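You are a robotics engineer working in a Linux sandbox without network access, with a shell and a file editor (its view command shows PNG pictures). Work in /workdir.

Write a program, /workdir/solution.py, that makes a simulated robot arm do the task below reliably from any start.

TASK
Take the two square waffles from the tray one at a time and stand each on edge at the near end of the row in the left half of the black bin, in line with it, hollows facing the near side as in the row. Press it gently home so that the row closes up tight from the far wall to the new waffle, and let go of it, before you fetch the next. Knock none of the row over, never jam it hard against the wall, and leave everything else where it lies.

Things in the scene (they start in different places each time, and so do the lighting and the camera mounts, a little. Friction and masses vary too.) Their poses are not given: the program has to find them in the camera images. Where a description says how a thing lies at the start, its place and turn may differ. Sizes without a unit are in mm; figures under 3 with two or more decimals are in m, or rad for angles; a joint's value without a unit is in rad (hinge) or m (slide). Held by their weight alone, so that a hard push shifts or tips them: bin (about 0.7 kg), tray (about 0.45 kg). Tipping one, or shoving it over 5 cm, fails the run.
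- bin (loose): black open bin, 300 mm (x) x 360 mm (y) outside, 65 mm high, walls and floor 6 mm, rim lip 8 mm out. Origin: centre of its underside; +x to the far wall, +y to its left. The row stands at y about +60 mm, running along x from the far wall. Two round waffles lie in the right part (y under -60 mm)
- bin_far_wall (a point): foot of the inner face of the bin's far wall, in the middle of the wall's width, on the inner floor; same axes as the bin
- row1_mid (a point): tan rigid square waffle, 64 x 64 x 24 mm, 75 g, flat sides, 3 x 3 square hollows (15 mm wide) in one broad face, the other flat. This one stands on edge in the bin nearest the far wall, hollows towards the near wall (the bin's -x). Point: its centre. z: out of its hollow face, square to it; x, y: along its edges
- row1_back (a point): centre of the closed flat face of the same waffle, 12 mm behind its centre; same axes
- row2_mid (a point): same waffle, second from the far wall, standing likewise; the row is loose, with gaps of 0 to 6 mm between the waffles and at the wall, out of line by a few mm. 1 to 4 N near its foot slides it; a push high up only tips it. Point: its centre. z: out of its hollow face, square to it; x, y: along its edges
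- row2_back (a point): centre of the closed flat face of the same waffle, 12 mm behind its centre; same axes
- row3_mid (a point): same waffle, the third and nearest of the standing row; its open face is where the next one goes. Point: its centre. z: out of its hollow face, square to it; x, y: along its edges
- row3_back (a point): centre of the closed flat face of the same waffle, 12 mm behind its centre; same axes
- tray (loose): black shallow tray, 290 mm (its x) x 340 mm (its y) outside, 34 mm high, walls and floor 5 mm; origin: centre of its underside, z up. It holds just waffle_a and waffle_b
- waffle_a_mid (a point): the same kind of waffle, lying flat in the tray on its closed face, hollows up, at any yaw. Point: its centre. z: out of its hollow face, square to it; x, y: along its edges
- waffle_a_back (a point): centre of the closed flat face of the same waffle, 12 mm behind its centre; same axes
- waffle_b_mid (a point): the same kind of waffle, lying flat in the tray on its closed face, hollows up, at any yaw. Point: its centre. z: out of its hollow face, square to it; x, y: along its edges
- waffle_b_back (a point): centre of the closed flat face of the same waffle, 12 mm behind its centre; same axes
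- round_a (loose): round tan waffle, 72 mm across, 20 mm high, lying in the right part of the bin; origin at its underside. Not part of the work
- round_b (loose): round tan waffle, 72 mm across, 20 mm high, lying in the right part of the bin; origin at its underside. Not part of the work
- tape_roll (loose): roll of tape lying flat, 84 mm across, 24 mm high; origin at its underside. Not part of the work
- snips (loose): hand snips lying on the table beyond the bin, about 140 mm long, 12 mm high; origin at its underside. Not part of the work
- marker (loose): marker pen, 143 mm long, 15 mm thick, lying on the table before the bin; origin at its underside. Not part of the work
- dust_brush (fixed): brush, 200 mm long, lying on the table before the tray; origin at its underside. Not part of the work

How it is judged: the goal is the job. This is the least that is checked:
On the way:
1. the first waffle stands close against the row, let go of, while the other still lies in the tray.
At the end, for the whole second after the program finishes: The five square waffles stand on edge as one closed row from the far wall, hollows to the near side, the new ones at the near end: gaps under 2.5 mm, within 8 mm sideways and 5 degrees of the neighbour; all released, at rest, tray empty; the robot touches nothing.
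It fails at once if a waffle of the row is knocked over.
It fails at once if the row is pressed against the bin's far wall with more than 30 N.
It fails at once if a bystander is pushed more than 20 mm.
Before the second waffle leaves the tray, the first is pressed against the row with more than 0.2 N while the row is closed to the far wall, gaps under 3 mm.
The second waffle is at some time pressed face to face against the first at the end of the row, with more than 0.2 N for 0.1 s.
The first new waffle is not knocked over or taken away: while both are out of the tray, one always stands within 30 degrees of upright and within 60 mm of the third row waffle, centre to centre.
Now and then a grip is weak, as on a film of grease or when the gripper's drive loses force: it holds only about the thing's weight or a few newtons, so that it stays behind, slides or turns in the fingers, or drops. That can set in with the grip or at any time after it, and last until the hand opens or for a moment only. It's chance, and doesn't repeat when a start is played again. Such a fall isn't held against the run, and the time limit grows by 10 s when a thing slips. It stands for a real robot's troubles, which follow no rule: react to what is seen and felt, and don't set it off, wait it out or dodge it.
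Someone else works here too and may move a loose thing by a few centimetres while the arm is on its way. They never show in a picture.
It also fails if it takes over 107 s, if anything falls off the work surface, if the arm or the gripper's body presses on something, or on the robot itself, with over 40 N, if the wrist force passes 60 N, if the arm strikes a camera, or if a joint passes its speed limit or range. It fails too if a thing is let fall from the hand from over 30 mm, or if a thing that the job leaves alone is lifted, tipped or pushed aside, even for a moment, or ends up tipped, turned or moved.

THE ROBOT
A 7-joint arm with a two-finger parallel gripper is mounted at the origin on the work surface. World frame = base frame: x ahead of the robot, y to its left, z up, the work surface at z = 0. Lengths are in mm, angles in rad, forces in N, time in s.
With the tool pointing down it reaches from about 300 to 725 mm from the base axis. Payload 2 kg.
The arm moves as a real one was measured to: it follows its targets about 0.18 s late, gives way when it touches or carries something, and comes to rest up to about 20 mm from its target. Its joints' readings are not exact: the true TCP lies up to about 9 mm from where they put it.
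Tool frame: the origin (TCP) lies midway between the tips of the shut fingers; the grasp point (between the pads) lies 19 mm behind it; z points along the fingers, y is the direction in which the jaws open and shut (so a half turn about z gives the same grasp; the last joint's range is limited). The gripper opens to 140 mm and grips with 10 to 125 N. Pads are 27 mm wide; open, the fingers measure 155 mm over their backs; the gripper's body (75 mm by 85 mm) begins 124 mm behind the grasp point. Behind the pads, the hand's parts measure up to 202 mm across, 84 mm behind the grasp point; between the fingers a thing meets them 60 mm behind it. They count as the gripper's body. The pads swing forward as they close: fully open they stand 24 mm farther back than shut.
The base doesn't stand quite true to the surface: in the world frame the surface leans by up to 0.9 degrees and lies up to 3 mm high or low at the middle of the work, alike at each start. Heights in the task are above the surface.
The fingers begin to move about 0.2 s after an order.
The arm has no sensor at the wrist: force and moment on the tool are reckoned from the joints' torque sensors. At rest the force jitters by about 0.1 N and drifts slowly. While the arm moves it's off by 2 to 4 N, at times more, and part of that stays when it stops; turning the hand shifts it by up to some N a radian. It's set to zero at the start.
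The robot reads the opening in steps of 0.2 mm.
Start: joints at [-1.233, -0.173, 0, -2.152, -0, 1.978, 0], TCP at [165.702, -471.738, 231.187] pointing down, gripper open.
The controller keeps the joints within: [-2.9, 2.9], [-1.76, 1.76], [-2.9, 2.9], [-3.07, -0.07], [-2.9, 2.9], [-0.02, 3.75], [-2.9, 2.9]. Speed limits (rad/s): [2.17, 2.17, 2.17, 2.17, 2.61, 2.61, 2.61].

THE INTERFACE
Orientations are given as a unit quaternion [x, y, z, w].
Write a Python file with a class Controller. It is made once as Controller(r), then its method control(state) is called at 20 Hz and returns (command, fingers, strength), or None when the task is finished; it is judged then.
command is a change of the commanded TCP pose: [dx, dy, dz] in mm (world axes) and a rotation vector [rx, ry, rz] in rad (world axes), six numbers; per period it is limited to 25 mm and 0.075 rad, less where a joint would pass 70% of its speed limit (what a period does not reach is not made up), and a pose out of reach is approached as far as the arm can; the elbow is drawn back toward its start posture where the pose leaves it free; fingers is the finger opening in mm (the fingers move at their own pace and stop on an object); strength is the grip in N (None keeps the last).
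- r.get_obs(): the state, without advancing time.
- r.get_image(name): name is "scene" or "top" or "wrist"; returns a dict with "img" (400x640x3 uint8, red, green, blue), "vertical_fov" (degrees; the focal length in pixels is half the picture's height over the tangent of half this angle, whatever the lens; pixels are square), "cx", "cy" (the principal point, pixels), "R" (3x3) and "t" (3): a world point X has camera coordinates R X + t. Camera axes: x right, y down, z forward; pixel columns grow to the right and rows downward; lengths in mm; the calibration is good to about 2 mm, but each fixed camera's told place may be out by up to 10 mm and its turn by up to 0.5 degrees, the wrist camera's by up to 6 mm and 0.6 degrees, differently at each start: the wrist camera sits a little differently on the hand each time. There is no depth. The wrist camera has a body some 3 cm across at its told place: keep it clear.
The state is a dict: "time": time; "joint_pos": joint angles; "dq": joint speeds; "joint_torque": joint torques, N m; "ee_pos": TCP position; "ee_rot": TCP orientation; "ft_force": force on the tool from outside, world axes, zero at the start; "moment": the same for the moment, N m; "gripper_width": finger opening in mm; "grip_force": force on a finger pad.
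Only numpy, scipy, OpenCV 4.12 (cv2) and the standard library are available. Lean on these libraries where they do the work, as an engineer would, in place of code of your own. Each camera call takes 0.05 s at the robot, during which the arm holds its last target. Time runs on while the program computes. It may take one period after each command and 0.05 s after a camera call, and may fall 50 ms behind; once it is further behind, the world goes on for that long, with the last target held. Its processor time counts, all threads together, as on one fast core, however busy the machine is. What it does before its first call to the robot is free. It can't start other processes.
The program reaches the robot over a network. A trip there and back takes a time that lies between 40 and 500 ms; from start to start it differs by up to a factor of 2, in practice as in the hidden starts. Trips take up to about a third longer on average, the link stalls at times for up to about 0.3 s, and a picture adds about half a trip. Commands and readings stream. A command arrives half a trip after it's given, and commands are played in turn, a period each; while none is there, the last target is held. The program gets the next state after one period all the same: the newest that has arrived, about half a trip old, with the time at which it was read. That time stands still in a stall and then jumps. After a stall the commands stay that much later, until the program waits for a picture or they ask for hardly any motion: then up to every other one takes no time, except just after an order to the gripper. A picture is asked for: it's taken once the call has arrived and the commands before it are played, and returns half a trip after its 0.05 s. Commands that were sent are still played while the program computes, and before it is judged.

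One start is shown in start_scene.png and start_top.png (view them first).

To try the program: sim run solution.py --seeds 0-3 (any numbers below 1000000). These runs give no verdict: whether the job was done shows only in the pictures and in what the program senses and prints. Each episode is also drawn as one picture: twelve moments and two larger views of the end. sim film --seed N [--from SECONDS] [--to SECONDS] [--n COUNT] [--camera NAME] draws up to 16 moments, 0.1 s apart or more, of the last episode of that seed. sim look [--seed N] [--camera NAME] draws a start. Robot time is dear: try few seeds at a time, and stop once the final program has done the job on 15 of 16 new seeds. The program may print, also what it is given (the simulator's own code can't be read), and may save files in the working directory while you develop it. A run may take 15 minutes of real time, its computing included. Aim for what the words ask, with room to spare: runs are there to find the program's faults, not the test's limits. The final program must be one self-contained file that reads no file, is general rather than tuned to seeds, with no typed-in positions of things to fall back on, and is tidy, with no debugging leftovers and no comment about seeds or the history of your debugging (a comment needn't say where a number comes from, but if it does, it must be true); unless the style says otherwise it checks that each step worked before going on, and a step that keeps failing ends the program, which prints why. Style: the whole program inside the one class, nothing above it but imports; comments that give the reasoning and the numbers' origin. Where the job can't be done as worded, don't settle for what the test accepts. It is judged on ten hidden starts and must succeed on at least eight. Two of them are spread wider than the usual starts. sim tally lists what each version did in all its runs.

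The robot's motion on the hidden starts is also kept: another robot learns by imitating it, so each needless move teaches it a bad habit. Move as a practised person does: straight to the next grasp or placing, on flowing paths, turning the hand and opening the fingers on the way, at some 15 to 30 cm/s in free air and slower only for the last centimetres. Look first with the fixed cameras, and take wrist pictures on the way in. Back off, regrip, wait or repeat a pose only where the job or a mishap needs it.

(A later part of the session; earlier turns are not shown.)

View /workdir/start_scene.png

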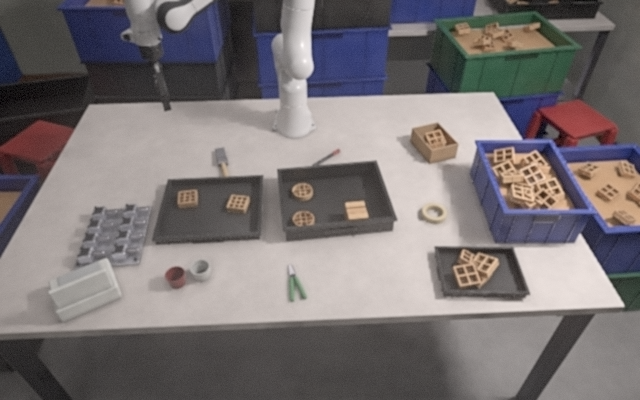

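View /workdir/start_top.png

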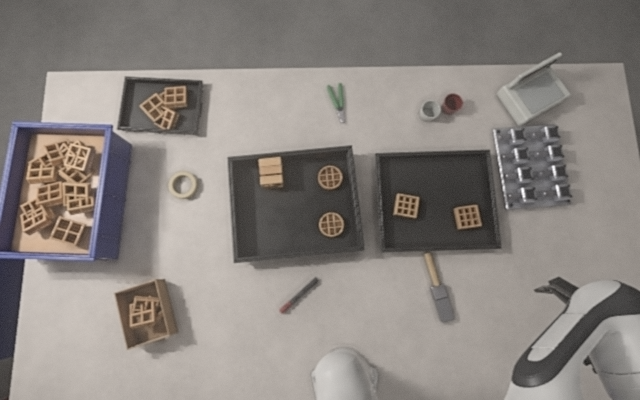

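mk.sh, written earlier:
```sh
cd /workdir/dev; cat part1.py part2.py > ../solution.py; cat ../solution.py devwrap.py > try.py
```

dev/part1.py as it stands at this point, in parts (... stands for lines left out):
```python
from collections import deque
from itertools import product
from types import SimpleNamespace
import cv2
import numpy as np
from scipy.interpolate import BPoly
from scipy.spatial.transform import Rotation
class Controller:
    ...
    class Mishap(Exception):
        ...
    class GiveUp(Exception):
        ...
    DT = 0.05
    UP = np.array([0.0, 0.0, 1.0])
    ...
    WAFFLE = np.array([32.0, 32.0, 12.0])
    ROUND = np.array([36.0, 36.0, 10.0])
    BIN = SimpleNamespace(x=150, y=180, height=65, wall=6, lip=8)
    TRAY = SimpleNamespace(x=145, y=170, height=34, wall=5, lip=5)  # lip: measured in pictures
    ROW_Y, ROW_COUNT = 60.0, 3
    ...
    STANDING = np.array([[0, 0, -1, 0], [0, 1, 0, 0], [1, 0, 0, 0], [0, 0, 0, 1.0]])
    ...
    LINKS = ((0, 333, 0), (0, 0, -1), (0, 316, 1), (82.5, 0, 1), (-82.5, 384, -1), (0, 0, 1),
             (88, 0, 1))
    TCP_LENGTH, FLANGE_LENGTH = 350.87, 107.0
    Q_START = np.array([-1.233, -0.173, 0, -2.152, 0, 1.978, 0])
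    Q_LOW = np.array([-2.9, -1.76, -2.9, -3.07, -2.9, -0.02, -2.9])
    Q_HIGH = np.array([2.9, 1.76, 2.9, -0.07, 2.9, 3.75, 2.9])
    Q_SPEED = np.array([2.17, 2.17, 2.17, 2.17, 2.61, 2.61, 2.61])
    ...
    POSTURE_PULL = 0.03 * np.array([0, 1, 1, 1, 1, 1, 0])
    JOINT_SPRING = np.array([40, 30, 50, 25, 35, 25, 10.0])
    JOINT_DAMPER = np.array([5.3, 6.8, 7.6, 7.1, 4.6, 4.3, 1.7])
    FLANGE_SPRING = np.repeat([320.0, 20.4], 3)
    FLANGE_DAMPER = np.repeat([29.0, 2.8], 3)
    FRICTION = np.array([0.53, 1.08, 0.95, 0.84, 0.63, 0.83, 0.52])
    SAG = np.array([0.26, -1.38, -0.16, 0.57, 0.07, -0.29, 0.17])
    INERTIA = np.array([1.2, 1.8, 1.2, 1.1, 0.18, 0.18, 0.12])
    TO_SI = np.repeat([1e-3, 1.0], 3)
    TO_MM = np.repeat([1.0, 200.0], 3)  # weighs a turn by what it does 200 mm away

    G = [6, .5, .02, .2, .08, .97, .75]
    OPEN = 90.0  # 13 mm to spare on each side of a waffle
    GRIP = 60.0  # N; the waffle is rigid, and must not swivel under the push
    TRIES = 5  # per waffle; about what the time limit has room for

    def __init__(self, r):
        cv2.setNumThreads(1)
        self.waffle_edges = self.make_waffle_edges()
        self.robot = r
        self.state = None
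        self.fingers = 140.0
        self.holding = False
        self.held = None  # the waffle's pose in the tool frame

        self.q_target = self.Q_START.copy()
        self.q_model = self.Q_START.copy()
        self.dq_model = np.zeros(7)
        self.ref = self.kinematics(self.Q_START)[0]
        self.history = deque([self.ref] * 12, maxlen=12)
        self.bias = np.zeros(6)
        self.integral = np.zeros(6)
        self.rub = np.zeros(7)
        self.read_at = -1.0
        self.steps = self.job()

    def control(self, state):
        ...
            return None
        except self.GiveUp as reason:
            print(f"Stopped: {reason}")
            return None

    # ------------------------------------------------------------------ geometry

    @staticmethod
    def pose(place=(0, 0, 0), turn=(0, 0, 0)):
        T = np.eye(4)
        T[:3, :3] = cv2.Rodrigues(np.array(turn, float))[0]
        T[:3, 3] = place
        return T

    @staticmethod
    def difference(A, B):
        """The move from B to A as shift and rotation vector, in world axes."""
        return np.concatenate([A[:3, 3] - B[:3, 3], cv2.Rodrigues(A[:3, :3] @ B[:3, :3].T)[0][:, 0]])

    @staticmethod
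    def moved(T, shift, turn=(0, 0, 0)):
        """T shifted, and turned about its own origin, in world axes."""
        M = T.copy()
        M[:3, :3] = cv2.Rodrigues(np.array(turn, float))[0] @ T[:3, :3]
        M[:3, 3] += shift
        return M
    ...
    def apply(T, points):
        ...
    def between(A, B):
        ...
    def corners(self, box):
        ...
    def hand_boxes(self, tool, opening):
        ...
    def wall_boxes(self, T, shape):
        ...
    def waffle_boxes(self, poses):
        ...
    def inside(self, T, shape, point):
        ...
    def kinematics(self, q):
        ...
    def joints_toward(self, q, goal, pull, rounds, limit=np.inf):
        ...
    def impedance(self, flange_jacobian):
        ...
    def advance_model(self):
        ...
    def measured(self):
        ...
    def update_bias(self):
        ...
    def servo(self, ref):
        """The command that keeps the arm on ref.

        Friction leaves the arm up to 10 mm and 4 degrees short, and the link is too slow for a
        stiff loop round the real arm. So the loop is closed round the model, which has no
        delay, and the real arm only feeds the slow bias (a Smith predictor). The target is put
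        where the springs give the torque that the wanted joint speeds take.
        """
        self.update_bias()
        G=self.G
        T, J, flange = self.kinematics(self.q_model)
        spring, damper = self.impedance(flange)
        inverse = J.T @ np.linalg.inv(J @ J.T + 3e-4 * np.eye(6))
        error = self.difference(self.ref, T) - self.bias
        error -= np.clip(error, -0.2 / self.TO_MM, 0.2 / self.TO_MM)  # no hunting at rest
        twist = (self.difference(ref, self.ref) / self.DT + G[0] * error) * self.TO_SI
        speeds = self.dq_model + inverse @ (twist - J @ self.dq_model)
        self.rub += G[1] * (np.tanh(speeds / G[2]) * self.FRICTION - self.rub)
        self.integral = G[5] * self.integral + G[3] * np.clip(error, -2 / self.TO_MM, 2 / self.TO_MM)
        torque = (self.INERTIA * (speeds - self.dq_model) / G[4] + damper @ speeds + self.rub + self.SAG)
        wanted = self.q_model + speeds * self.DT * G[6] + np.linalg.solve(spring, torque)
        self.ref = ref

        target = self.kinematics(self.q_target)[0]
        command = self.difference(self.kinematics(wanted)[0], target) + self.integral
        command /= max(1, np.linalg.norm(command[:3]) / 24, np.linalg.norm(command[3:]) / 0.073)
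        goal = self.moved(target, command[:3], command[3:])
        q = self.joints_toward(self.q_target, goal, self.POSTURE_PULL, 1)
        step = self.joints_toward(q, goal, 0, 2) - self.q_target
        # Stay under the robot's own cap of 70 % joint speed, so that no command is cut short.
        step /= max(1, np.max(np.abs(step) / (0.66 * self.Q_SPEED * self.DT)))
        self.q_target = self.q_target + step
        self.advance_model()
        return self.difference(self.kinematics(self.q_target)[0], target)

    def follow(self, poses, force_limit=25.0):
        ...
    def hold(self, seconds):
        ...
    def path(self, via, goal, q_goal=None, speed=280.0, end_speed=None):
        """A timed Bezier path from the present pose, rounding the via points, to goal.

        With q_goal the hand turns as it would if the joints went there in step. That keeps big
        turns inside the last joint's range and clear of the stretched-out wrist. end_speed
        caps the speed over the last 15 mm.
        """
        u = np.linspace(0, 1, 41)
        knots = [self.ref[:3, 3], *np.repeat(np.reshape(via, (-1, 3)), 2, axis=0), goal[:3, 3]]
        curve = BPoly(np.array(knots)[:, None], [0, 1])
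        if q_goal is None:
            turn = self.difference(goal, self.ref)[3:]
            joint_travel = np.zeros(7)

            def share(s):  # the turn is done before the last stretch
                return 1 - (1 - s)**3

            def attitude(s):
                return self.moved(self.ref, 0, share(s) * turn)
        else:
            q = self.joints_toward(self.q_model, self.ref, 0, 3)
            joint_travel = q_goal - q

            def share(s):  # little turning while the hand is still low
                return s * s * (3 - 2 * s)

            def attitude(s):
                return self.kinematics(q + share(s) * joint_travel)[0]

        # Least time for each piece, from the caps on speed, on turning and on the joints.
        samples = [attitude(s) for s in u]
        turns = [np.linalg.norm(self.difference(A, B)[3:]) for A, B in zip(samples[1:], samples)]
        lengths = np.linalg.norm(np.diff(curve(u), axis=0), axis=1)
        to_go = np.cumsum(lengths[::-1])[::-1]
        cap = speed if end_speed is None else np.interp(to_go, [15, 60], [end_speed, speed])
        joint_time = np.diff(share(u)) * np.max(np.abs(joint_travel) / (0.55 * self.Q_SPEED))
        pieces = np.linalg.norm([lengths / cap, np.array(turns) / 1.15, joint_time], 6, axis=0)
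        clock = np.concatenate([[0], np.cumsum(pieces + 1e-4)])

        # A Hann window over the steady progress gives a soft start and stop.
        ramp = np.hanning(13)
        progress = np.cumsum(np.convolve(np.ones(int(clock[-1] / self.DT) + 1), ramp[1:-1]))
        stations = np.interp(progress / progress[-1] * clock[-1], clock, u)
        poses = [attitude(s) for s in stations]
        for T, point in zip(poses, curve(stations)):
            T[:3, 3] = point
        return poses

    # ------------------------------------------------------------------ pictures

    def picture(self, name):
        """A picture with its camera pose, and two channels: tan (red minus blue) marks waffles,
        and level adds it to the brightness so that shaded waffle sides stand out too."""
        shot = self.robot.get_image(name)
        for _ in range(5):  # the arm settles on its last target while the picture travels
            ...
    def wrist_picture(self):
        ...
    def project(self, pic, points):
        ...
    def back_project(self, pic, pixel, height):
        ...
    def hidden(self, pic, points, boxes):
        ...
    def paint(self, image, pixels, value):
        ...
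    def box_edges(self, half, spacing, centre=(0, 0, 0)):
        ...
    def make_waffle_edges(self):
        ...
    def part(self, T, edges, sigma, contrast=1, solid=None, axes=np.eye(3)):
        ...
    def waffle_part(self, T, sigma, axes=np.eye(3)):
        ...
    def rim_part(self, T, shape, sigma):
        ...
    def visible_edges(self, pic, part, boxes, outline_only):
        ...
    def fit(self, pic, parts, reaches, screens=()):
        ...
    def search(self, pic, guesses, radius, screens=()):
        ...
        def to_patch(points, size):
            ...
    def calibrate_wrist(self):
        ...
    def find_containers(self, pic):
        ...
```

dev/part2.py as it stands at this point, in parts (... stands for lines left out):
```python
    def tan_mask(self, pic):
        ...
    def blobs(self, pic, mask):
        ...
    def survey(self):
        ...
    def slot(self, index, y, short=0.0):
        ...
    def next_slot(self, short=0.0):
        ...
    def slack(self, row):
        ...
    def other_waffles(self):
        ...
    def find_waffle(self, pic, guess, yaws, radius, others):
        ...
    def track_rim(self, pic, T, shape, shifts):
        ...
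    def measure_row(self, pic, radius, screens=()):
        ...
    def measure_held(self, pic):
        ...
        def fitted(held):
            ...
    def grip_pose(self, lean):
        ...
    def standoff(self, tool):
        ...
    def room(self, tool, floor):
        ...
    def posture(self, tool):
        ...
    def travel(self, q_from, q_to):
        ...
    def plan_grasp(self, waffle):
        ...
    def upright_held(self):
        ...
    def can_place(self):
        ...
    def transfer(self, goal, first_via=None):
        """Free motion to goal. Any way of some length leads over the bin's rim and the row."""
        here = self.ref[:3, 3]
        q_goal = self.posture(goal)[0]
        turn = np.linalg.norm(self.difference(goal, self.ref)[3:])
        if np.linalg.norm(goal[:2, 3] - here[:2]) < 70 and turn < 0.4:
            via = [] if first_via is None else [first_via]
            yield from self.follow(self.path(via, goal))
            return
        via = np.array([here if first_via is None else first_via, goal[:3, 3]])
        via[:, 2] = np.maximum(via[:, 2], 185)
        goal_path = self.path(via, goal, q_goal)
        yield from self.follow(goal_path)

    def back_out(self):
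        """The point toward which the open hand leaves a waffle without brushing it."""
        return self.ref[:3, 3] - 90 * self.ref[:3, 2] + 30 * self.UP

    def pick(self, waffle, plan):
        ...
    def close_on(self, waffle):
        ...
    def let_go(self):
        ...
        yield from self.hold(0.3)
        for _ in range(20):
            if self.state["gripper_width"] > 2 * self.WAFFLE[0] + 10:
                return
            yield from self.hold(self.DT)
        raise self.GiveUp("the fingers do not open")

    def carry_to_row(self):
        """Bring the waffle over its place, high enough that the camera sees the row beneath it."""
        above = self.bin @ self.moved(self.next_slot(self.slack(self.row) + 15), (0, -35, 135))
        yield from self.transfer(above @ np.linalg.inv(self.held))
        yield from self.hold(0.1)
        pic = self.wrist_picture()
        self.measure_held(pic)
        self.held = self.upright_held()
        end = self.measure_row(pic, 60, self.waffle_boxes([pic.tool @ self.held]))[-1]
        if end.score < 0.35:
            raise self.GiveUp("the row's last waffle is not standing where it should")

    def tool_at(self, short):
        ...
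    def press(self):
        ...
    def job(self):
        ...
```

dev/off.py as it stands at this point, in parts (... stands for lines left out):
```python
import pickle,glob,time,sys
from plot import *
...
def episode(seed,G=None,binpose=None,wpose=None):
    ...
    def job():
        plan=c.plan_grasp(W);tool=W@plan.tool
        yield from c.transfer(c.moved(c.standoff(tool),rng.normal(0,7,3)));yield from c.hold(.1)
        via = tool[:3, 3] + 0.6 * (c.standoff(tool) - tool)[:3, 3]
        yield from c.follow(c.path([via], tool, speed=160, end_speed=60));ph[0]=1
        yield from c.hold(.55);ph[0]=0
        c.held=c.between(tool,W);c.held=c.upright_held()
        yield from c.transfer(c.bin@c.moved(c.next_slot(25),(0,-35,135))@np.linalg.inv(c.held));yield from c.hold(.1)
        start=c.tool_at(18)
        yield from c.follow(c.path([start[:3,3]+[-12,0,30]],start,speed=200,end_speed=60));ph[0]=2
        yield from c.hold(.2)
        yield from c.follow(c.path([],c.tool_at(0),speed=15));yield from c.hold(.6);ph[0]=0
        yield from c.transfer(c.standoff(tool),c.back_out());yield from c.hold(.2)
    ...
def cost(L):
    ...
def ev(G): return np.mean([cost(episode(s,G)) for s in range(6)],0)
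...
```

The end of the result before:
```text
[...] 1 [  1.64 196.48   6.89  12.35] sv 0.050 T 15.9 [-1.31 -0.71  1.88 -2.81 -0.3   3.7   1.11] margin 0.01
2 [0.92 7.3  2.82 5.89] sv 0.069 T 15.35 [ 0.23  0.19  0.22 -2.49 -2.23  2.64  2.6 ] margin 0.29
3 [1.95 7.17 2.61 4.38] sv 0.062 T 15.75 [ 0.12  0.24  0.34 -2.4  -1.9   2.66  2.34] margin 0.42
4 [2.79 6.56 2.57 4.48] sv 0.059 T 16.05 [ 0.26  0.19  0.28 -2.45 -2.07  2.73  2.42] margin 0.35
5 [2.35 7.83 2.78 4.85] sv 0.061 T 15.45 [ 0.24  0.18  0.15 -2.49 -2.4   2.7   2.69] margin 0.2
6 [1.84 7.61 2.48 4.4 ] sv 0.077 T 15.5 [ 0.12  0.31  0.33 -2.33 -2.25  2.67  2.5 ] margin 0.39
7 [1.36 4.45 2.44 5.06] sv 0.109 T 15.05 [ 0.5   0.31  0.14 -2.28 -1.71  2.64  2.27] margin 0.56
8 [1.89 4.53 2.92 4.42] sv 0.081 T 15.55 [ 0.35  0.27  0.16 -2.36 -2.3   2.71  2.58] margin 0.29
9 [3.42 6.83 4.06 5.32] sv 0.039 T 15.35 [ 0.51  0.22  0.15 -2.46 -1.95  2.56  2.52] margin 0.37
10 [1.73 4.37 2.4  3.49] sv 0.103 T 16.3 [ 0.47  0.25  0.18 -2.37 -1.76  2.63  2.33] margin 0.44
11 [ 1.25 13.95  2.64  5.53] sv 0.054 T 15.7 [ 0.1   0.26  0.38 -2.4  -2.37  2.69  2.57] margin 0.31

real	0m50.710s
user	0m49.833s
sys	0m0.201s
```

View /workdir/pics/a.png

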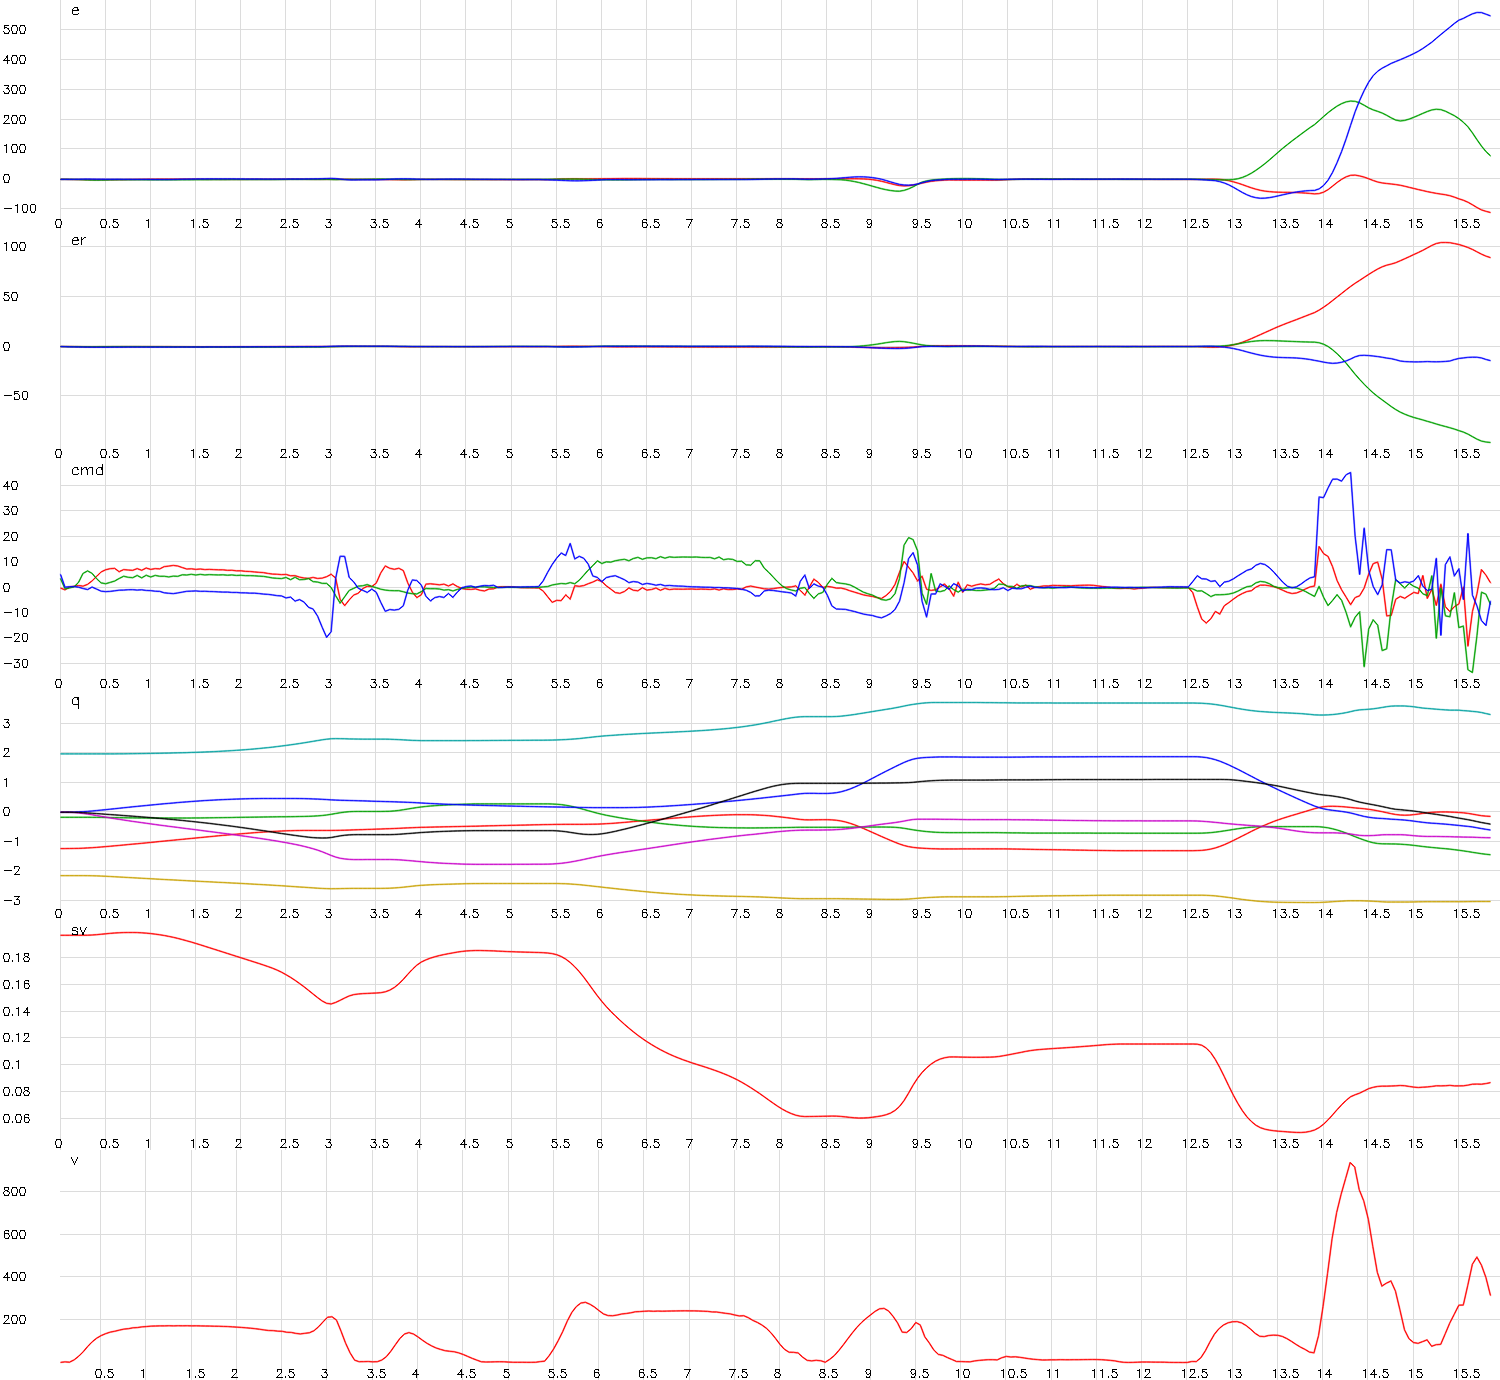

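```bash
cd /workdir/dev; cat > kin2.py <<'E'
import sys,os
os.environ['OPENBLAS_NUM_THREADS']='1'
from multiprocessing import Pool
exec(open('part1.py').read()+open('part2.py').read())
np.set_printoptions(precision=2,suppress=True,linewidth=180)
def episode(a):
    seed,want,hz,H1,H2=a
    rng=np.random.default_rng(seed);c=Controller(None)
    bx,by,bz=rng.uniform(440,570),rng.uniform(110,270),rng.uniform(-12,12)
    c.bin=c.pose((bx,by,0),(0,0,np.radians(bz)));c.tray=c.pose((550,min(by-360,-200),0))
    c.row=[c.slot(i,60,3*i+3) for i in range(3+seed%2)];c.rounds=[];c.waiting=[];c.mount=c.pose((-69,20,-224))
    W,W2=[c.tray@c.pose((rng.uniform(-70,70),rng.uniform(-100,100),17),(0,0,rng.uniform(0,2))) for _ in range(2)]
    out=[]
    def run(P):
        q=c.q_model;sv=1;v=0;m=9
        for T in P:
            n=c.joints_toward(c.joints_toward(q,T,c.POSTURE_PULL,1),T,0,1);v=max(v,(abs(n-q)/c.Q_SPEED/.05).max());q=n
            sv=min(sv,np.linalg.svd(c.kinematics(q)[1])[1][-1]);m=min(m,np.minimum(q-c.Q_LOW,c.Q_HIGH-q).min())
        c.q_model=q;c.ref=P[-1];out.append([sv,v,m,q[5]])
    def tr(goal,H,first=None):
        via=np.array([c.ref[:3,3] if first is None else first,goal[:3,3]]);via[:,2]=np.maximum(via[:,2],H)
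        run(c.path(via,goal,c.posture(goal)[0]))
    plan=c.plan_grasp(W)
    if not plan.direct: return np.zeros((5,4)),(bx,by,bz)
    tool=W@plan.tool;c.q_model=c.posture(tool)[0];c.ref=tool;c.held=c.between(tool,W);c.held=c.upright_held()
    A=c.bin@c.moved(c.next_slot(25),(0,-35,hz));off=np.degrees(np.arctan2(A[1,3],A[0,3]))-bz
    A=c.moved(A,0,(0,0,-np.radians(np.clip(want-off,0,40))))
    tr(A@np.linalg.inv(c.held),H1)
    st=c.tool_at(18);run(c.path([st[:3,3]+[-12,0,30]],st,speed=200,end_speed=60))
    run(c.path([],c.tool_at(0),speed=10))
    plan=c.plan_grasp(W2);tr(c.standoff(W2@plan.tool),H2,c.ref[:3,3]+[-45,0,60])
    out.append([np.degrees(np.arccos(-tool[2,2])),off,0,0])
    return np.array(out),(bx,by,bz)
if __name__=='__main__':
  with Pool(4) as P:
    for cfg in eval(sys.argv[1]):
        R=P.map(episode,[(s,*cfg) for s in range(60)]);A=np.array([r[0] for r in R])
        print(cfg,'sv 5%',np.percentile(A[:,:4,0],5,axis=0),'v95',np.percentile(A[:,:4,1],95,axis=0),'bad',np.sum((A[:,:4,1].max(1)>.8)|(A[:,:4,2].min(1)<.05)))
        for a,b in R:
            if a[:4,1].max()>.8 or a[:4,2].min()<.05 : print('     ',np.array(b),a[4,:2],'sv',a[:4,0],'v',a[:4,1],'m',a[:4,2],'q6',a[:4,3])
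E
time python kin2.py "[(40,100,165,130),(50,100,165,130),(50,130,165,130)]"
```

```text
(40, 100, 165, 130) sv 5% [0.1  0.09 0.12 0.1 ] v95 [0.56 0.93 0.06 0.83] bad 20
      [474.01 157.76   7.54] [48.   12.78] sv [0.12 0.1  0.12 0.08] v [0.47 0.92 0.01 0.78] m [0.44 0.28 0.28 0.2 ] q6 [2.62 2.81 2.82 2.62]
      [451.13 147.89   7.23] [48.   13.54] sv [0.09 0.07 0.12 0.1 ] v [0.42 1.18 0.06 0.71] m [0.28 0.21 0.21 0.19] q6 [2.73 2.79 2.8  2.09]
      [562.6  191.81  11.43] [48.    9.23] sv [0.15 0.09 0.11 0.1 ] v [0.46 0.92 0.08 0.59] m [0.73 0.38 0.4  0.5 ] q6 [2.58 2.92 2.88 2.26]
      [564.28 143.23   7.88] [48.   8.3] sv [0.16 0.1  0.11 0.11] v [0.5  0.88 0.05 0.85] m [0.51 0.39 0.4  0.54] q6 [2.56 2.9  2.87 2.16]
      [548.03 167.75   4.87] [48.   13.75] sv [0.15 0.11 0.12 0.11] v [0.48 0.76 0.03 0.83] m [0.67 0.46 0.46 0.53] q6 [2.57 2.84 2.84 2.08]
      [476.41 183.78  -9.08] [48.   30.59] sv [0.14 0.13 0.14 0.14] v [0.53 0.42 0.02 0.81] m [0.49 0.49 0.51 0.53] q6 [2.59 2.63 2.66 1.79]
      [460.89 110.05  -6.8 ] [48.   22.51] sv [0.09 0.08 0.13 0.1 ] v [0.49 0.87 0.06 0.72] m [0.27 0.29 0.35 0.29] q6 [2.71 2.71 2.72 2.22]
      [557.41 120.83   4.15] [43.   10.36] sv [0.12 0.12 0.14 0.11] v [0.48 0.89 0.03 0.67] m [0.57 0.15 0.15 0.21] q6 [2.51 2.74 2.74 2.51]
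      [497.67 200.96   9.79] [48.   14.49] sv [0.12 0.11 0.12 0.1 ] v [0.54 0.85 0.01 0.71] m [0.49 0.36 0.36 0.34] q6 [2.62 2.8  2.81 2.36]
      [483.93 183.36  10.44] [48.   12.74] sv [0.13 0.1  0.12 0.11] v [0.53 0.9  0.01 0.83] m [0.43 0.26 0.26 0.29] q6 [2.6  2.82 2.83 1.6 ]
      [463.48 173.72   9.45] [48. 13.] sv [0.12 0.1  0.12 0.1 ] v [0.51 0.93 0.01 0.73] m [0.43 0.28 0.28 0.29] q6 [2.63 2.81 2.82 2.33]
      [503.15 149.96   5.29] [48.  13.1] sv [0.13 0.1  0.12 0.09] v [0.46 0.85 0.02 0.74] m [0.52 0.33 0.33 0.38] q6 [2.58 2.83 2.83 2.76]
      [540.61 180.22   8.61] [48.   11.59] sv [0.16 0.1  0.12 0.11] v [0.49 0.83 0.03 0.61] m [0.56 0.43 0.43 0.49] q6 [2.57 2.86 2.85 2.16]
      [455.93 151.3   -2.26] [48.   21.83] sv [0.12 0.11 0.13 0.12] v [0.53 0.71 0.02 0.82] m [0.39 0.38 0.38 0.4 ] q6 [2.61 2.72 2.74 1.61]
      [557.73 122.36  -5.46] [43.   19.06] sv [0.11 0.14 0.15 0.14] v [0.5  0.67 0.02 0.83] m [0.65 0.33 0.33 0.37] q6 [2.51 2.7  2.7  1.97]
      [536.43 230.59  -0.84] [43.   25.83] sv [0.13 0.15 0.15 0.15] v [0.48 0.48 0.01 0.83] m [0.63 0.4  0.4  0.42] q6 [2.51 2.62 2.64 1.99]
      [487.17 204.91  -2.59] [43.   27.27] sv [0.13 0.14 0.16 0.15] v [0.48 0.48 0.02 0.87] m [0.46 0.33 0.33 0.34] q6 [2.53 2.56 2.59 2.06]
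      [562.52 159.14  -5.88] [43.  23.5] sv [0.13 0.14 0.15 0.15] v [0.48 0.55 0.01 0.83] m [0.63 0.37 0.37 0.4 ] q6 [2.51 2.65 2.66 2.14]
      [534.4  112.7   11.54] [48.    2.81] sv [0.15 0.09 0.11 0.1 ] v [0.49 1.08 0.06 0.69] m [0.55 0.14 0.16 0.29] q6 [2.58 2.92 2.9  1.73]
      [528.94 184.93   8.19] [48.   13.31] sv [0.14 0.11 0.12 0.1 ] v [0.51 0.82 0.01 0.71] m [0.47 0.37 0.38 0.32] q6 [2.59 2.82 2.83 2.44]
(50, 100, 165, 130) sv 5% [0.11 0.1  0.12 0.1 ] v95 [0.54 0.92 0.05 0.83] bad 22
      [474.01 157.76   7.54] [48.   12.78] sv [0.15 0.1  0.12 0.08] v [0.4  0.89 0.01 0.78] m [0.54 0.28 0.28 0.2 ] q6 [2.43 2.82 2.83 2.62]
      [451.13 147.89   7.23] [48.   13.54] sv [0.12 0.09 0.12 0.1 ] v [0.38 1.08 0.04 0.72] m [0.39 0.21 0.21 0.19] q6 [2.5  2.79 2.8  2.09]
      [562.6  191.81  11.43] [48.    9.23] sv [0.15 0.09 0.11 0.1 ] v [0.46 0.94 0.08 0.59] m [0.82 0.36 0.38 0.5 ] q6 [2.43 2.93 2.88 2.26]
      [553.13 155.89   2.48] [43.   15.38] sv [0.2  0.13 0.14 0.11] v [0.51 0.81 0.03 0.74] m [0.69 0.23 0.24 0.28] q6 [2.34 2.71 2.72 1.64]
      [564.28 143.23   7.88] [48.   8.3] sv [0.19 0.1  0.11 0.11] v [0.47 0.92 0.06 0.85] m [0.53 0.37 0.39 0.53] q6 [2.42 2.9  2.87 2.15]
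      [548.03 167.75   4.87] [48.   13.75] sv [0.14 0.11 0.12 0.11] v [0.44 0.81 0.04 0.83] m [0.77 0.44 0.45 0.53] q6 [2.39 2.85 2.84 2.08]
      [549.86 135.76   1.39] [43.   14.65] sv [0.16 0.13 0.15 0.12] v [0.46 0.82 0.01 0.77] m [0.66 0.23 0.23 0.27] q6 [2.34 2.7  2.71 1.59]
      [476.41 183.78  -9.08] [48.   30.59] sv [0.18 0.14 0.14 0.14] v [0.5  0.55 0.02 0.8 ] m [0.58 0.51 0.51 0.53] q6 [2.41 2.64 2.67 1.79]
      [460.89 110.05  -6.8 ] [48.   22.51] sv [0.12 0.1  0.13 0.11] v [0.48 0.86 0.05 0.73] m [0.33 0.32 0.35 0.29] q6 [2.49 2.71 2.72 2.22]
      [557.41 120.83   4.15] [43.   10.36] sv [0.11 0.13 0.14 0.11] v [0.43 0.9  0.03 0.68] m [0.67 0.14 0.14 0.2 ] q6 [2.34 2.74 2.75 2.51]
      [497.67 200.96   9.79] [48.   14.49] sv [0.16 0.11 0.12 0.1 ] v [0.53 0.86 0.01 0.71] m [0.58 0.34 0.34 0.34] q6 [2.42 2.8  2.81 2.36]
      [483.93 183.36  10.44] [48.   12.74] sv [0.17 0.1  0.12 0.11] v [0.51 0.89 0.02 0.83] m [0.52 0.25 0.25 0.29] q6 [2.42 2.82 2.83 1.6 ]
      [463.48 173.72   9.45] [48. 13.] sv [0.15 0.1  0.12 0.1 ] v [0.44 0.9  0.01 0.74] m [0.52 0.28 0.28 0.28] q6 [2.44 2.81 2.82 2.33]
      [503.15 149.96   5.29] [48.  13.1] sv [0.12 0.11 0.12 0.09] v [0.42 0.84 0.02 0.74] m [0.62 0.32 0.32 0.38] q6 [2.41 2.83 2.84 2.76]
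      [540.61 180.22   8.61] [48.   11.59] sv [0.18 0.1  0.12 0.11] v [0.47 0.83 0.04 0.61] m [0.6  0.41 0.42 0.49] q6 [2.39 2.86 2.85 2.16]
      [455.93 151.3   -2.26] [48.   21.83] sv [0.16 0.11 0.13 0.12] v [0.51 0.76 0.01 0.82] m [0.49 0.38 0.38 0.4 ] q6 [2.42 2.73 2.74 1.61]
      [557.73 122.36  -5.46] [43.   19.06] sv [0.11 0.14 0.14 0.14] v [0.44 0.75 0.03 0.83] m [0.75 0.32 0.32 0.36] q6 [2.35 2.7  2.7  1.97]
      [536.43 230.59  -0.84] [43.   25.83] sv [0.13 0.15 0.15 0.15] v [0.42 0.63 0.01 0.83] m [0.73 0.39 0.39 0.41] q6 [2.34 2.63 2.64 1.99]
      [487.17 204.91  -2.59] [43.   27.27] sv [0.12 0.15 0.16 0.15] v [0.42 0.63 0.02 0.87] m [0.56 0.33 0.33 0.34] q6 [2.35 2.57 2.59 2.06]
      [562.52 159.14  -5.88] [43.  23.5] sv [0.12 0.14 0.15 0.15] v [0.43 0.65 0.01 0.83] m [0.73 0.36 0.36 0.39] q6 [2.34 2.65 2.66 2.14]
      [534.4  112.7   11.54] [48.    2.81] sv [0.16 0.09 0.11 0.1 ] v [0.49 1.12 0.06 0.69] m [0.56 0.13 0.15 0.29] q6 [2.53 2.92 2.9  1.73]
      [528.94 184.93   8.19] [48.   13.31] sv [0.18 0.11 0.12 0.1 ] v [0.49 0.82 0.02 0.71] m [0.51 0.36 0.36 0.32] q6 [2.41 2.83 2.83 2.44]
(50, 130, 165, 130) sv 5% [0.12 0.09 0.12 0.1 ] v95 [0.54 0.95 0.05 0.83] bad 23
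      [474.01 157.76   7.54] [48.   12.78] sv [0.16 0.1  0.12 0.08] v [0.35 0.95 0.01 0.78] m [0.54 0.28 0.28 0.2 ] q6 [2.41 2.81 2.83 2.62]
      [451.13 147.89   7.23] [48.   13.54] sv [0.12 0.08 0.12 0.1 ] v [0.37 1.18 0.05 0.72] m [0.38 0.21 0.21 0.19] q6 [2.49 2.79 2.8  2.09]
      [562.6  191.81  11.43] [48.    9.23] sv [0.15 0.09 0.11 0.1 ] v [0.46 0.95 0.08 0.59] m [0.82 0.37 0.39 0.5 ] q6 [2.39 2.92 2.88 2.26]
      [564.28 143.23   7.88] [48.   8.3] sv [0.19 0.1  0.11 0.11] v [0.46 0.94 0.06 0.85] m [0.53 0.38 0.39 0.53] q6 [2.4  2.9  2.87 2.16]
      [548.03 167.75   4.87] [48.   13.75] sv [0.14 0.11 0.12 0.11] v [0.41 0.8  0.03 0.83] m [0.77 0.45 0.45 0.53] q6 [2.37 2.85 2.84 2.08]
      [549.86 135.76   1.39] [43.   14.65] sv [0.16 0.13 0.15 0.12] v [0.43 0.81 0.01 0.77] m [0.66 0.24 0.24 0.27] q6 [2.33 2.7  2.71 1.59]
      [476.41 183.78  -9.08] [48.   30.59] sv [0.18 0.14 0.14 0.14] v [0.48 0.5  0.02 0.8 ] m [0.58 0.51 0.51 0.53] q6 [2.39 2.64 2.67 1.79]
      [460.89 110.05  -6.8 ] [48.   22.51] sv [0.13 0.09 0.13 0.1 ] v [0.44 0.88 0.05 0.73] m [0.33 0.31 0.35 0.29] q6 [2.47 2.71 2.72 2.22]
      [557.41 120.83   4.15] [43.   10.36] sv [0.12 0.12 0.14 0.11] v [0.4  0.93 0.03 0.68] m [0.67 0.14 0.15 0.2 ] q6 [2.33 2.74 2.75 2.51]
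      [497.67 200.96   9.79] [48.   14.49] sv [0.16 0.11 0.12 0.1 ] v [0.52 0.87 0.01 0.71] m [0.58 0.35 0.35 0.34] q6 [2.41 2.8  2.81 2.36]
      [483.93 183.36  10.44] [48.   12.74] sv [0.18 0.1  0.12 0.11] v [0.5  0.94 0.02 0.83] m [0.53 0.26 0.26 0.29] q6 [2.39 2.82 2.83 1.6 ]
      [463.48 173.72   9.45] [48. 13.] sv [0.15 0.1  0.12 0.1 ] v [0.41 0.95 0.01 0.73] m [0.52 0.28 0.28 0.29] q6 [2.42 2.81 2.82 2.33]
      [503.15 149.96   5.29] [48.  13.1] sv [0.12 0.1  0.12 0.09] v [0.41 0.88 0.02 0.74] m [0.62 0.33 0.33 0.38] q6 [2.39 2.83 2.83 2.76]
      [534.89 220.95  10.61] [43.   13.44] sv [0.14 0.13 0.14 0.14] v [0.39 0.81 0.03 0.78] m [0.77 0.26 0.27 0.33] q6 [2.32 2.74 2.74 1.75]
      [540.61 180.22   8.61] [48.   11.59] sv [0.18 0.1  0.12 0.11] v [0.44 0.86 0.04 0.61] m [0.6  0.41 0.42 0.49] q6 [2.37 2.86 2.85 2.16]
      [455.93 151.3   -2.26] [48.   21.83] sv [0.17 0.11 0.13 0.12] v [0.49 0.75 0.01 0.82] m [0.49 0.38 0.38 0.4 ] q6 [2.4  2.73 2.74 1.61]
      [514.51 194.56   6.33] [48.   16.56] sv [0.19 0.11 0.12 0.1 ] v [0.49 0.82 0.02 0.74] m [0.63 0.38 0.38 0.36] q6 [2.38 2.81 2.81 2.67]
      [557.73 122.36  -5.46] [43.   19.06] sv [0.11 0.14 0.14 0.14] v [0.41 0.72 0.02 0.83] m [0.75 0.32 0.32 0.37] q6 [2.32 2.7  2.7  1.97]
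      [536.43 230.59  -0.84] [43.   25.83] sv [0.13 0.15 0.15 0.15] v [0.38 0.55 0.01 0.83] m [0.73 0.39 0.39 0.42] q6 [2.32 2.63 2.64 1.99]
      [487.17 204.91  -2.59] [43.   27.27] sv [0.12 0.15 0.16 0.15] v [0.37 0.57 0.02 0.87] m [0.56 0.33 0.33 0.34] q6 [2.34 2.56 2.59 2.06]
      [562.52 159.14  -5.88] [43.  23.5] sv [0.13 0.14 0.15 0.15] v [0.4  0.61 0.01 0.83] m [0.73 0.37 0.37 0.39] q6 [2.32 2.65 2.66 2.14]
      [534.4  112.7   11.54] [48.    2.81] sv [0.16 0.09 0.11 0.1 ] v [0.45 1.17 0.06 0.69] m [0.56 0.13 0.15 0.29] q6 [2.51 2.92 2.9  1.73]
      [528.94 184.93   8.19] [48.   13.31] sv [0.19 0.11 0.12 0.1 ] v [0.46 0.86 0.02 0.71] m [0.51 0.37 0.37 0.32] q6 [2.39 2.83 2.83 2.44]

real	0m38.240s
user	2m12.474s
sys	0m0.451s
```

```bash
cd /workdir/dev; python - <<'E'
s=open('part1.py').read()
def rep(a,b):
    global s
    assert a in s,a
    s=s.replace(a,b)
a=s.index('        if q_goal is None:');b=s.index('        # A Hann window')
s=s[:a]+'''        q = self.joints_toward(self.q_model, self.ref, 0, 3)
        turn = self.difference(goal, self.ref)[3:]

        def poses_at(stations):
            if q_goal is None:  # the turn is over before the last stretch
                shares = self.ease(stations / 0.75)
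                poses = [self.moved(self.ref, 0, share * turn) for share in shares]
            else:
                poses = [self.kinematics(q + share * (q_goal - q))[0] for share in self.ease(stations)]
            for T, point in zip(poses, curve(stations)):
                T[:3, 3] = point
            return poses

        # The least time for each piece, from the caps on speed, on turning and on the joints.
        samples = poses_at(u)
        moves = np.array([self.difference(A, B) for A, B in zip(samples[1:], samples)])
        lengths, turns = np.linalg.norm(moves.reshape(-1, 2, 3), axis=2).T
        cap = np.interp(np.cumsum(lengths[::-1])[::-1], [10, 60], [end_speed or speed, speed])
        joints = [q]
        for T in samples[1:]:
            joints.append(self.joints_toward(joints[-1], T, 0, 1, 0.3))
        joint_time = np.max(np.abs(np.diff(joints, axis=0)) / (0.52 * self.Q_SPEED), axis=1)
        pieces = np.linalg.norm([lengths / cap, turns / 1.2, joint_time], 8, axis=0)
        clock = np.concatenate([[0], np.cumsum(pieces + 1e-4)])

'''+s[b:]
a=s.index('        stations = np.interp(progress');b=s.index('    # ------------------------------------------------------------------ pictures')
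s=s[:a]+'''        return poses_at(np.interp(progress / progress[-1] * clock[-1], clock, u))

'''+s[b:]
rep('np.hanning(13)','np.hanning(15)')
rep('''    @staticmethod
    def apply''','''    @staticmethod
    def ease(s):
        s = np.clip(s, 0, 1)
        return s * s * (3 - 2 * s)

    @staticmethod
    def apply''')
open('part1.py','w').write(s)
s=open('part2.py').read()
rep('''        above = self.bin @ self.moved(self.next_slot(self.slack(self.row) + 15), (0, -35, 135))
        yield from self.transfer(above @ np.linalg.inv(self.held))
''','''        yield from self.transfer(self.lookout())
''')
rep('''    def carry_to_row(self):
        """Bring the waffle over its place, high enough that the camera sees the row beneath it."""
''','''    def lookout(self):
        """The tool's pose on the way in to the row from which the camera sees the row past the
        held waffle. The hand still points some 40 degrees to the right of straight away from the
        base: pointing straight away at this height would stretch the wrist out, a singularity."""
        waffle = self.bin @ self.moved(self.next_slot(self.slack(self.row) + 20), (0, -35, 105))
        askew = np.arctan2(waffle[1, 3], waffle[0, 3]) - np.arctan2(self.bin[1, 0], self.bin[0, 0])
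        return self.moved(waffle, 0, -np.clip(0.72 - askew, 0.2, 0.7) * self.UP) @ np.linalg.inv(self.held)

    def carry_to_row(self):
''')
rep('np.maximum(via[:, 2], 185)\n        goal_path = self.path(via, goal, q_goal)\n        yield from self.follow(goal_path)','np.maximum(via[:, 2], 165 if self.holding else 135)\n        yield from self.follow(self.path(via, goal, q_goal))')
rep('- 90 * self.ref[:3, 2] + 30 * self.UP','- 70 * self.ref[:3, 2] + 30 * self.UP')
open('part2.py','w').write(s)
s=open('off.py').read()
rep("yield from c.transfer(c.bin@c.moved(c.next_slot(25),(0,-35,135))@np.linalg.inv(c.held))","c.holding=True;yield from c.transfer(c.lookout());c.holding=False")
open('off.py','w').write(s)
E
cat > tune.py <<'E'
import os;os.environ['OPENBLAS_NUM_THREADS']='1'
from off import *
from multiprocessing import Pool
if __name__=='__main__':
  G=list(Controller.G);sc=lambda c:c@[1,.12,.25,.1]
  with Pool(4) as P:
    best=ev(G);print(G,best)
    for rnd in range(2):
      for i in range(7):
        C=[]
        for f in (.4,.7,1.4,2.2):
            g=list(G);g[i]=1-(1-g[i])*f if i==5 else g[i]*f;g[1]=min(g[1],1);C.append(g)
        R=P.map(ev,C);k=np.argmin([sc(r) for r in R])
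        if sc(R[k])<sc(best)*.99:G,best=C[k],R[k]
        print(i,np.array(G).round(3).tolist(),best,[round(float(sc(r)),2) for r in R],flush=True)
E
time python tune.py
```

```text
[6, 0.5, 0.02, 0.2, 0.08, 0.97, 0.75] [1.73 4.02 2.34 4.02]
0 [8.4, 0.5, 0.02, 0.2, 0.08, 0.97, 0.75] [1.62 3.91 2.5  4.14] [3.66, 3.35, 3.13, 3.14]
1 [8.4, 0.5, 0.02, 0.2, 0.08, 0.97, 0.75] [1.62 3.91 2.5  4.14] [3.27, 3.17, 3.15, 3.21]
2 [8.4, 0.5, 0.02, 0.2, 0.08, 0.97, 0.75] [1.62 3.91 2.5  4.14] [3.2, 3.13, 3.18, 3.26]
3 [8.4, 0.5, 0.02, 0.2, 0.08, 0.97, 0.75] [1.62 3.91 2.5  4.14] [3.15, 3.14, 3.15, 3.11]
4 [8.4, 0.5, 0.02, 0.2, 0.08, 0.97, 0.75] [1.62 3.91 2.5  4.14] [3.9, 3.3, 3.17, 3.26]
5 [8.4, 0.5, 0.02, 0.2, 0.08, 0.97, 0.75] [1.62 3.91 2.5  4.14] [3.14, 3.14, 3.12, 3.12]
6 [8.4, 0.5, 0.02, 0.2, 0.08, 0.97, 0.3] [1.58 3.86 2.46 4.08] [3.07, 3.1, 3.21, 3.43]
0 [8.4, 0.5, 0.02, 0.2, 0.08, 0.97, 0.3] [1.58 3.86 2.46 4.08] [3.39, 3.15, 3.18, 3.36]
1 [8.4, 0.5, 0.02, 0.2, 0.08, 0.97, 0.3] [1.58 3.86 2.46 4.08] [3.2, 3.11, 3.07, 3.15]
2 [8.4, 0.5, 0.02, 0.2, 0.08, 0.97, 0.3] [1.58 3.86 2.46 4.08] [3.18, 3.11, 3.1, 3.23]
3 [8.4, 0.5, 0.02, 0.2, 0.08, 0.97, 0.3] [1.58 3.86 2.46 4.08] [3.12, 3.07, 3.09, 3.13]
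4 [8.4, 0.5, 0.02, 0.2, 0.08, 0.97, 0.3] [1.58 3.86 2.46 4.08] [3.82, 3.28, 3.11, 3.24]
5 [8.4, 0.5, 0.02, 0.2, 0.08, 0.97, 0.3] [1.58 3.86 2.46 4.08] [3.07, 3.07, 3.06, 3.05]
6 [8.4, 0.5, 0.02, 0.2, 0.08, 0.97, 0.3] [1.58 3.86 2.46 4.08] [3.09, 3.04, 3.09, 3.11]

real	5m54.399s
user	21m33.239s
sys	0m0.525s
```

```bash
cd /workdir/dev; python - <<'E'
s=open('part1.py').read()
def rep(a,b):
    global s
    assert a in s,a
    s=s.replace(a,b)
rep('        G=self.G\n','');rep('    G = [6, .5, .02, .2, .08, .97, .75]\n','')
rep('G[0] * error','8 * error');rep('G[1] * (np','0.5 * (np');rep('G[2]','0.02')
rep('        self.integral = G[5] * self.integral + G[3] * np.clip(error, -2 / self.TO_MM, 2 / self.TO_MM)\n','')
rep('(self.INERTIA * (speeds - self.dq_model) / G[4] + damper @ speeds + self.rub + self.SAG)','self.INERTIA * (speeds - self.dq_model) / 0.08 + damper @ speeds + self.rub + self.SAG')
rep(' + speeds * self.DT * G[6]','');rep(' + self.integral','');rep('        self.integral = np.zeros(6)\n','')
open('part1.py','w').write(s)
E
sh mk.sh; cd ..; sim run dev/try.py --seeds 0; cd dev; python show.py
```

View /workdir/pics/a.png

View /workdir/pics/b.png

```text
seed 0: ran (10.55 s, 0.1 s of it while the program computed)
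  peaks (forces smoothed over 0.04 s; joint_speed as a share of its limit): {'wrist_N': 4.9, 'joint_speed': 0.55}
  printed:
    Stopped: the row's last waffle is not standing where it should
    log 19738_5145
seed 0 drawn, picture: /workdir/pics/film_10_0.png
1 run
```

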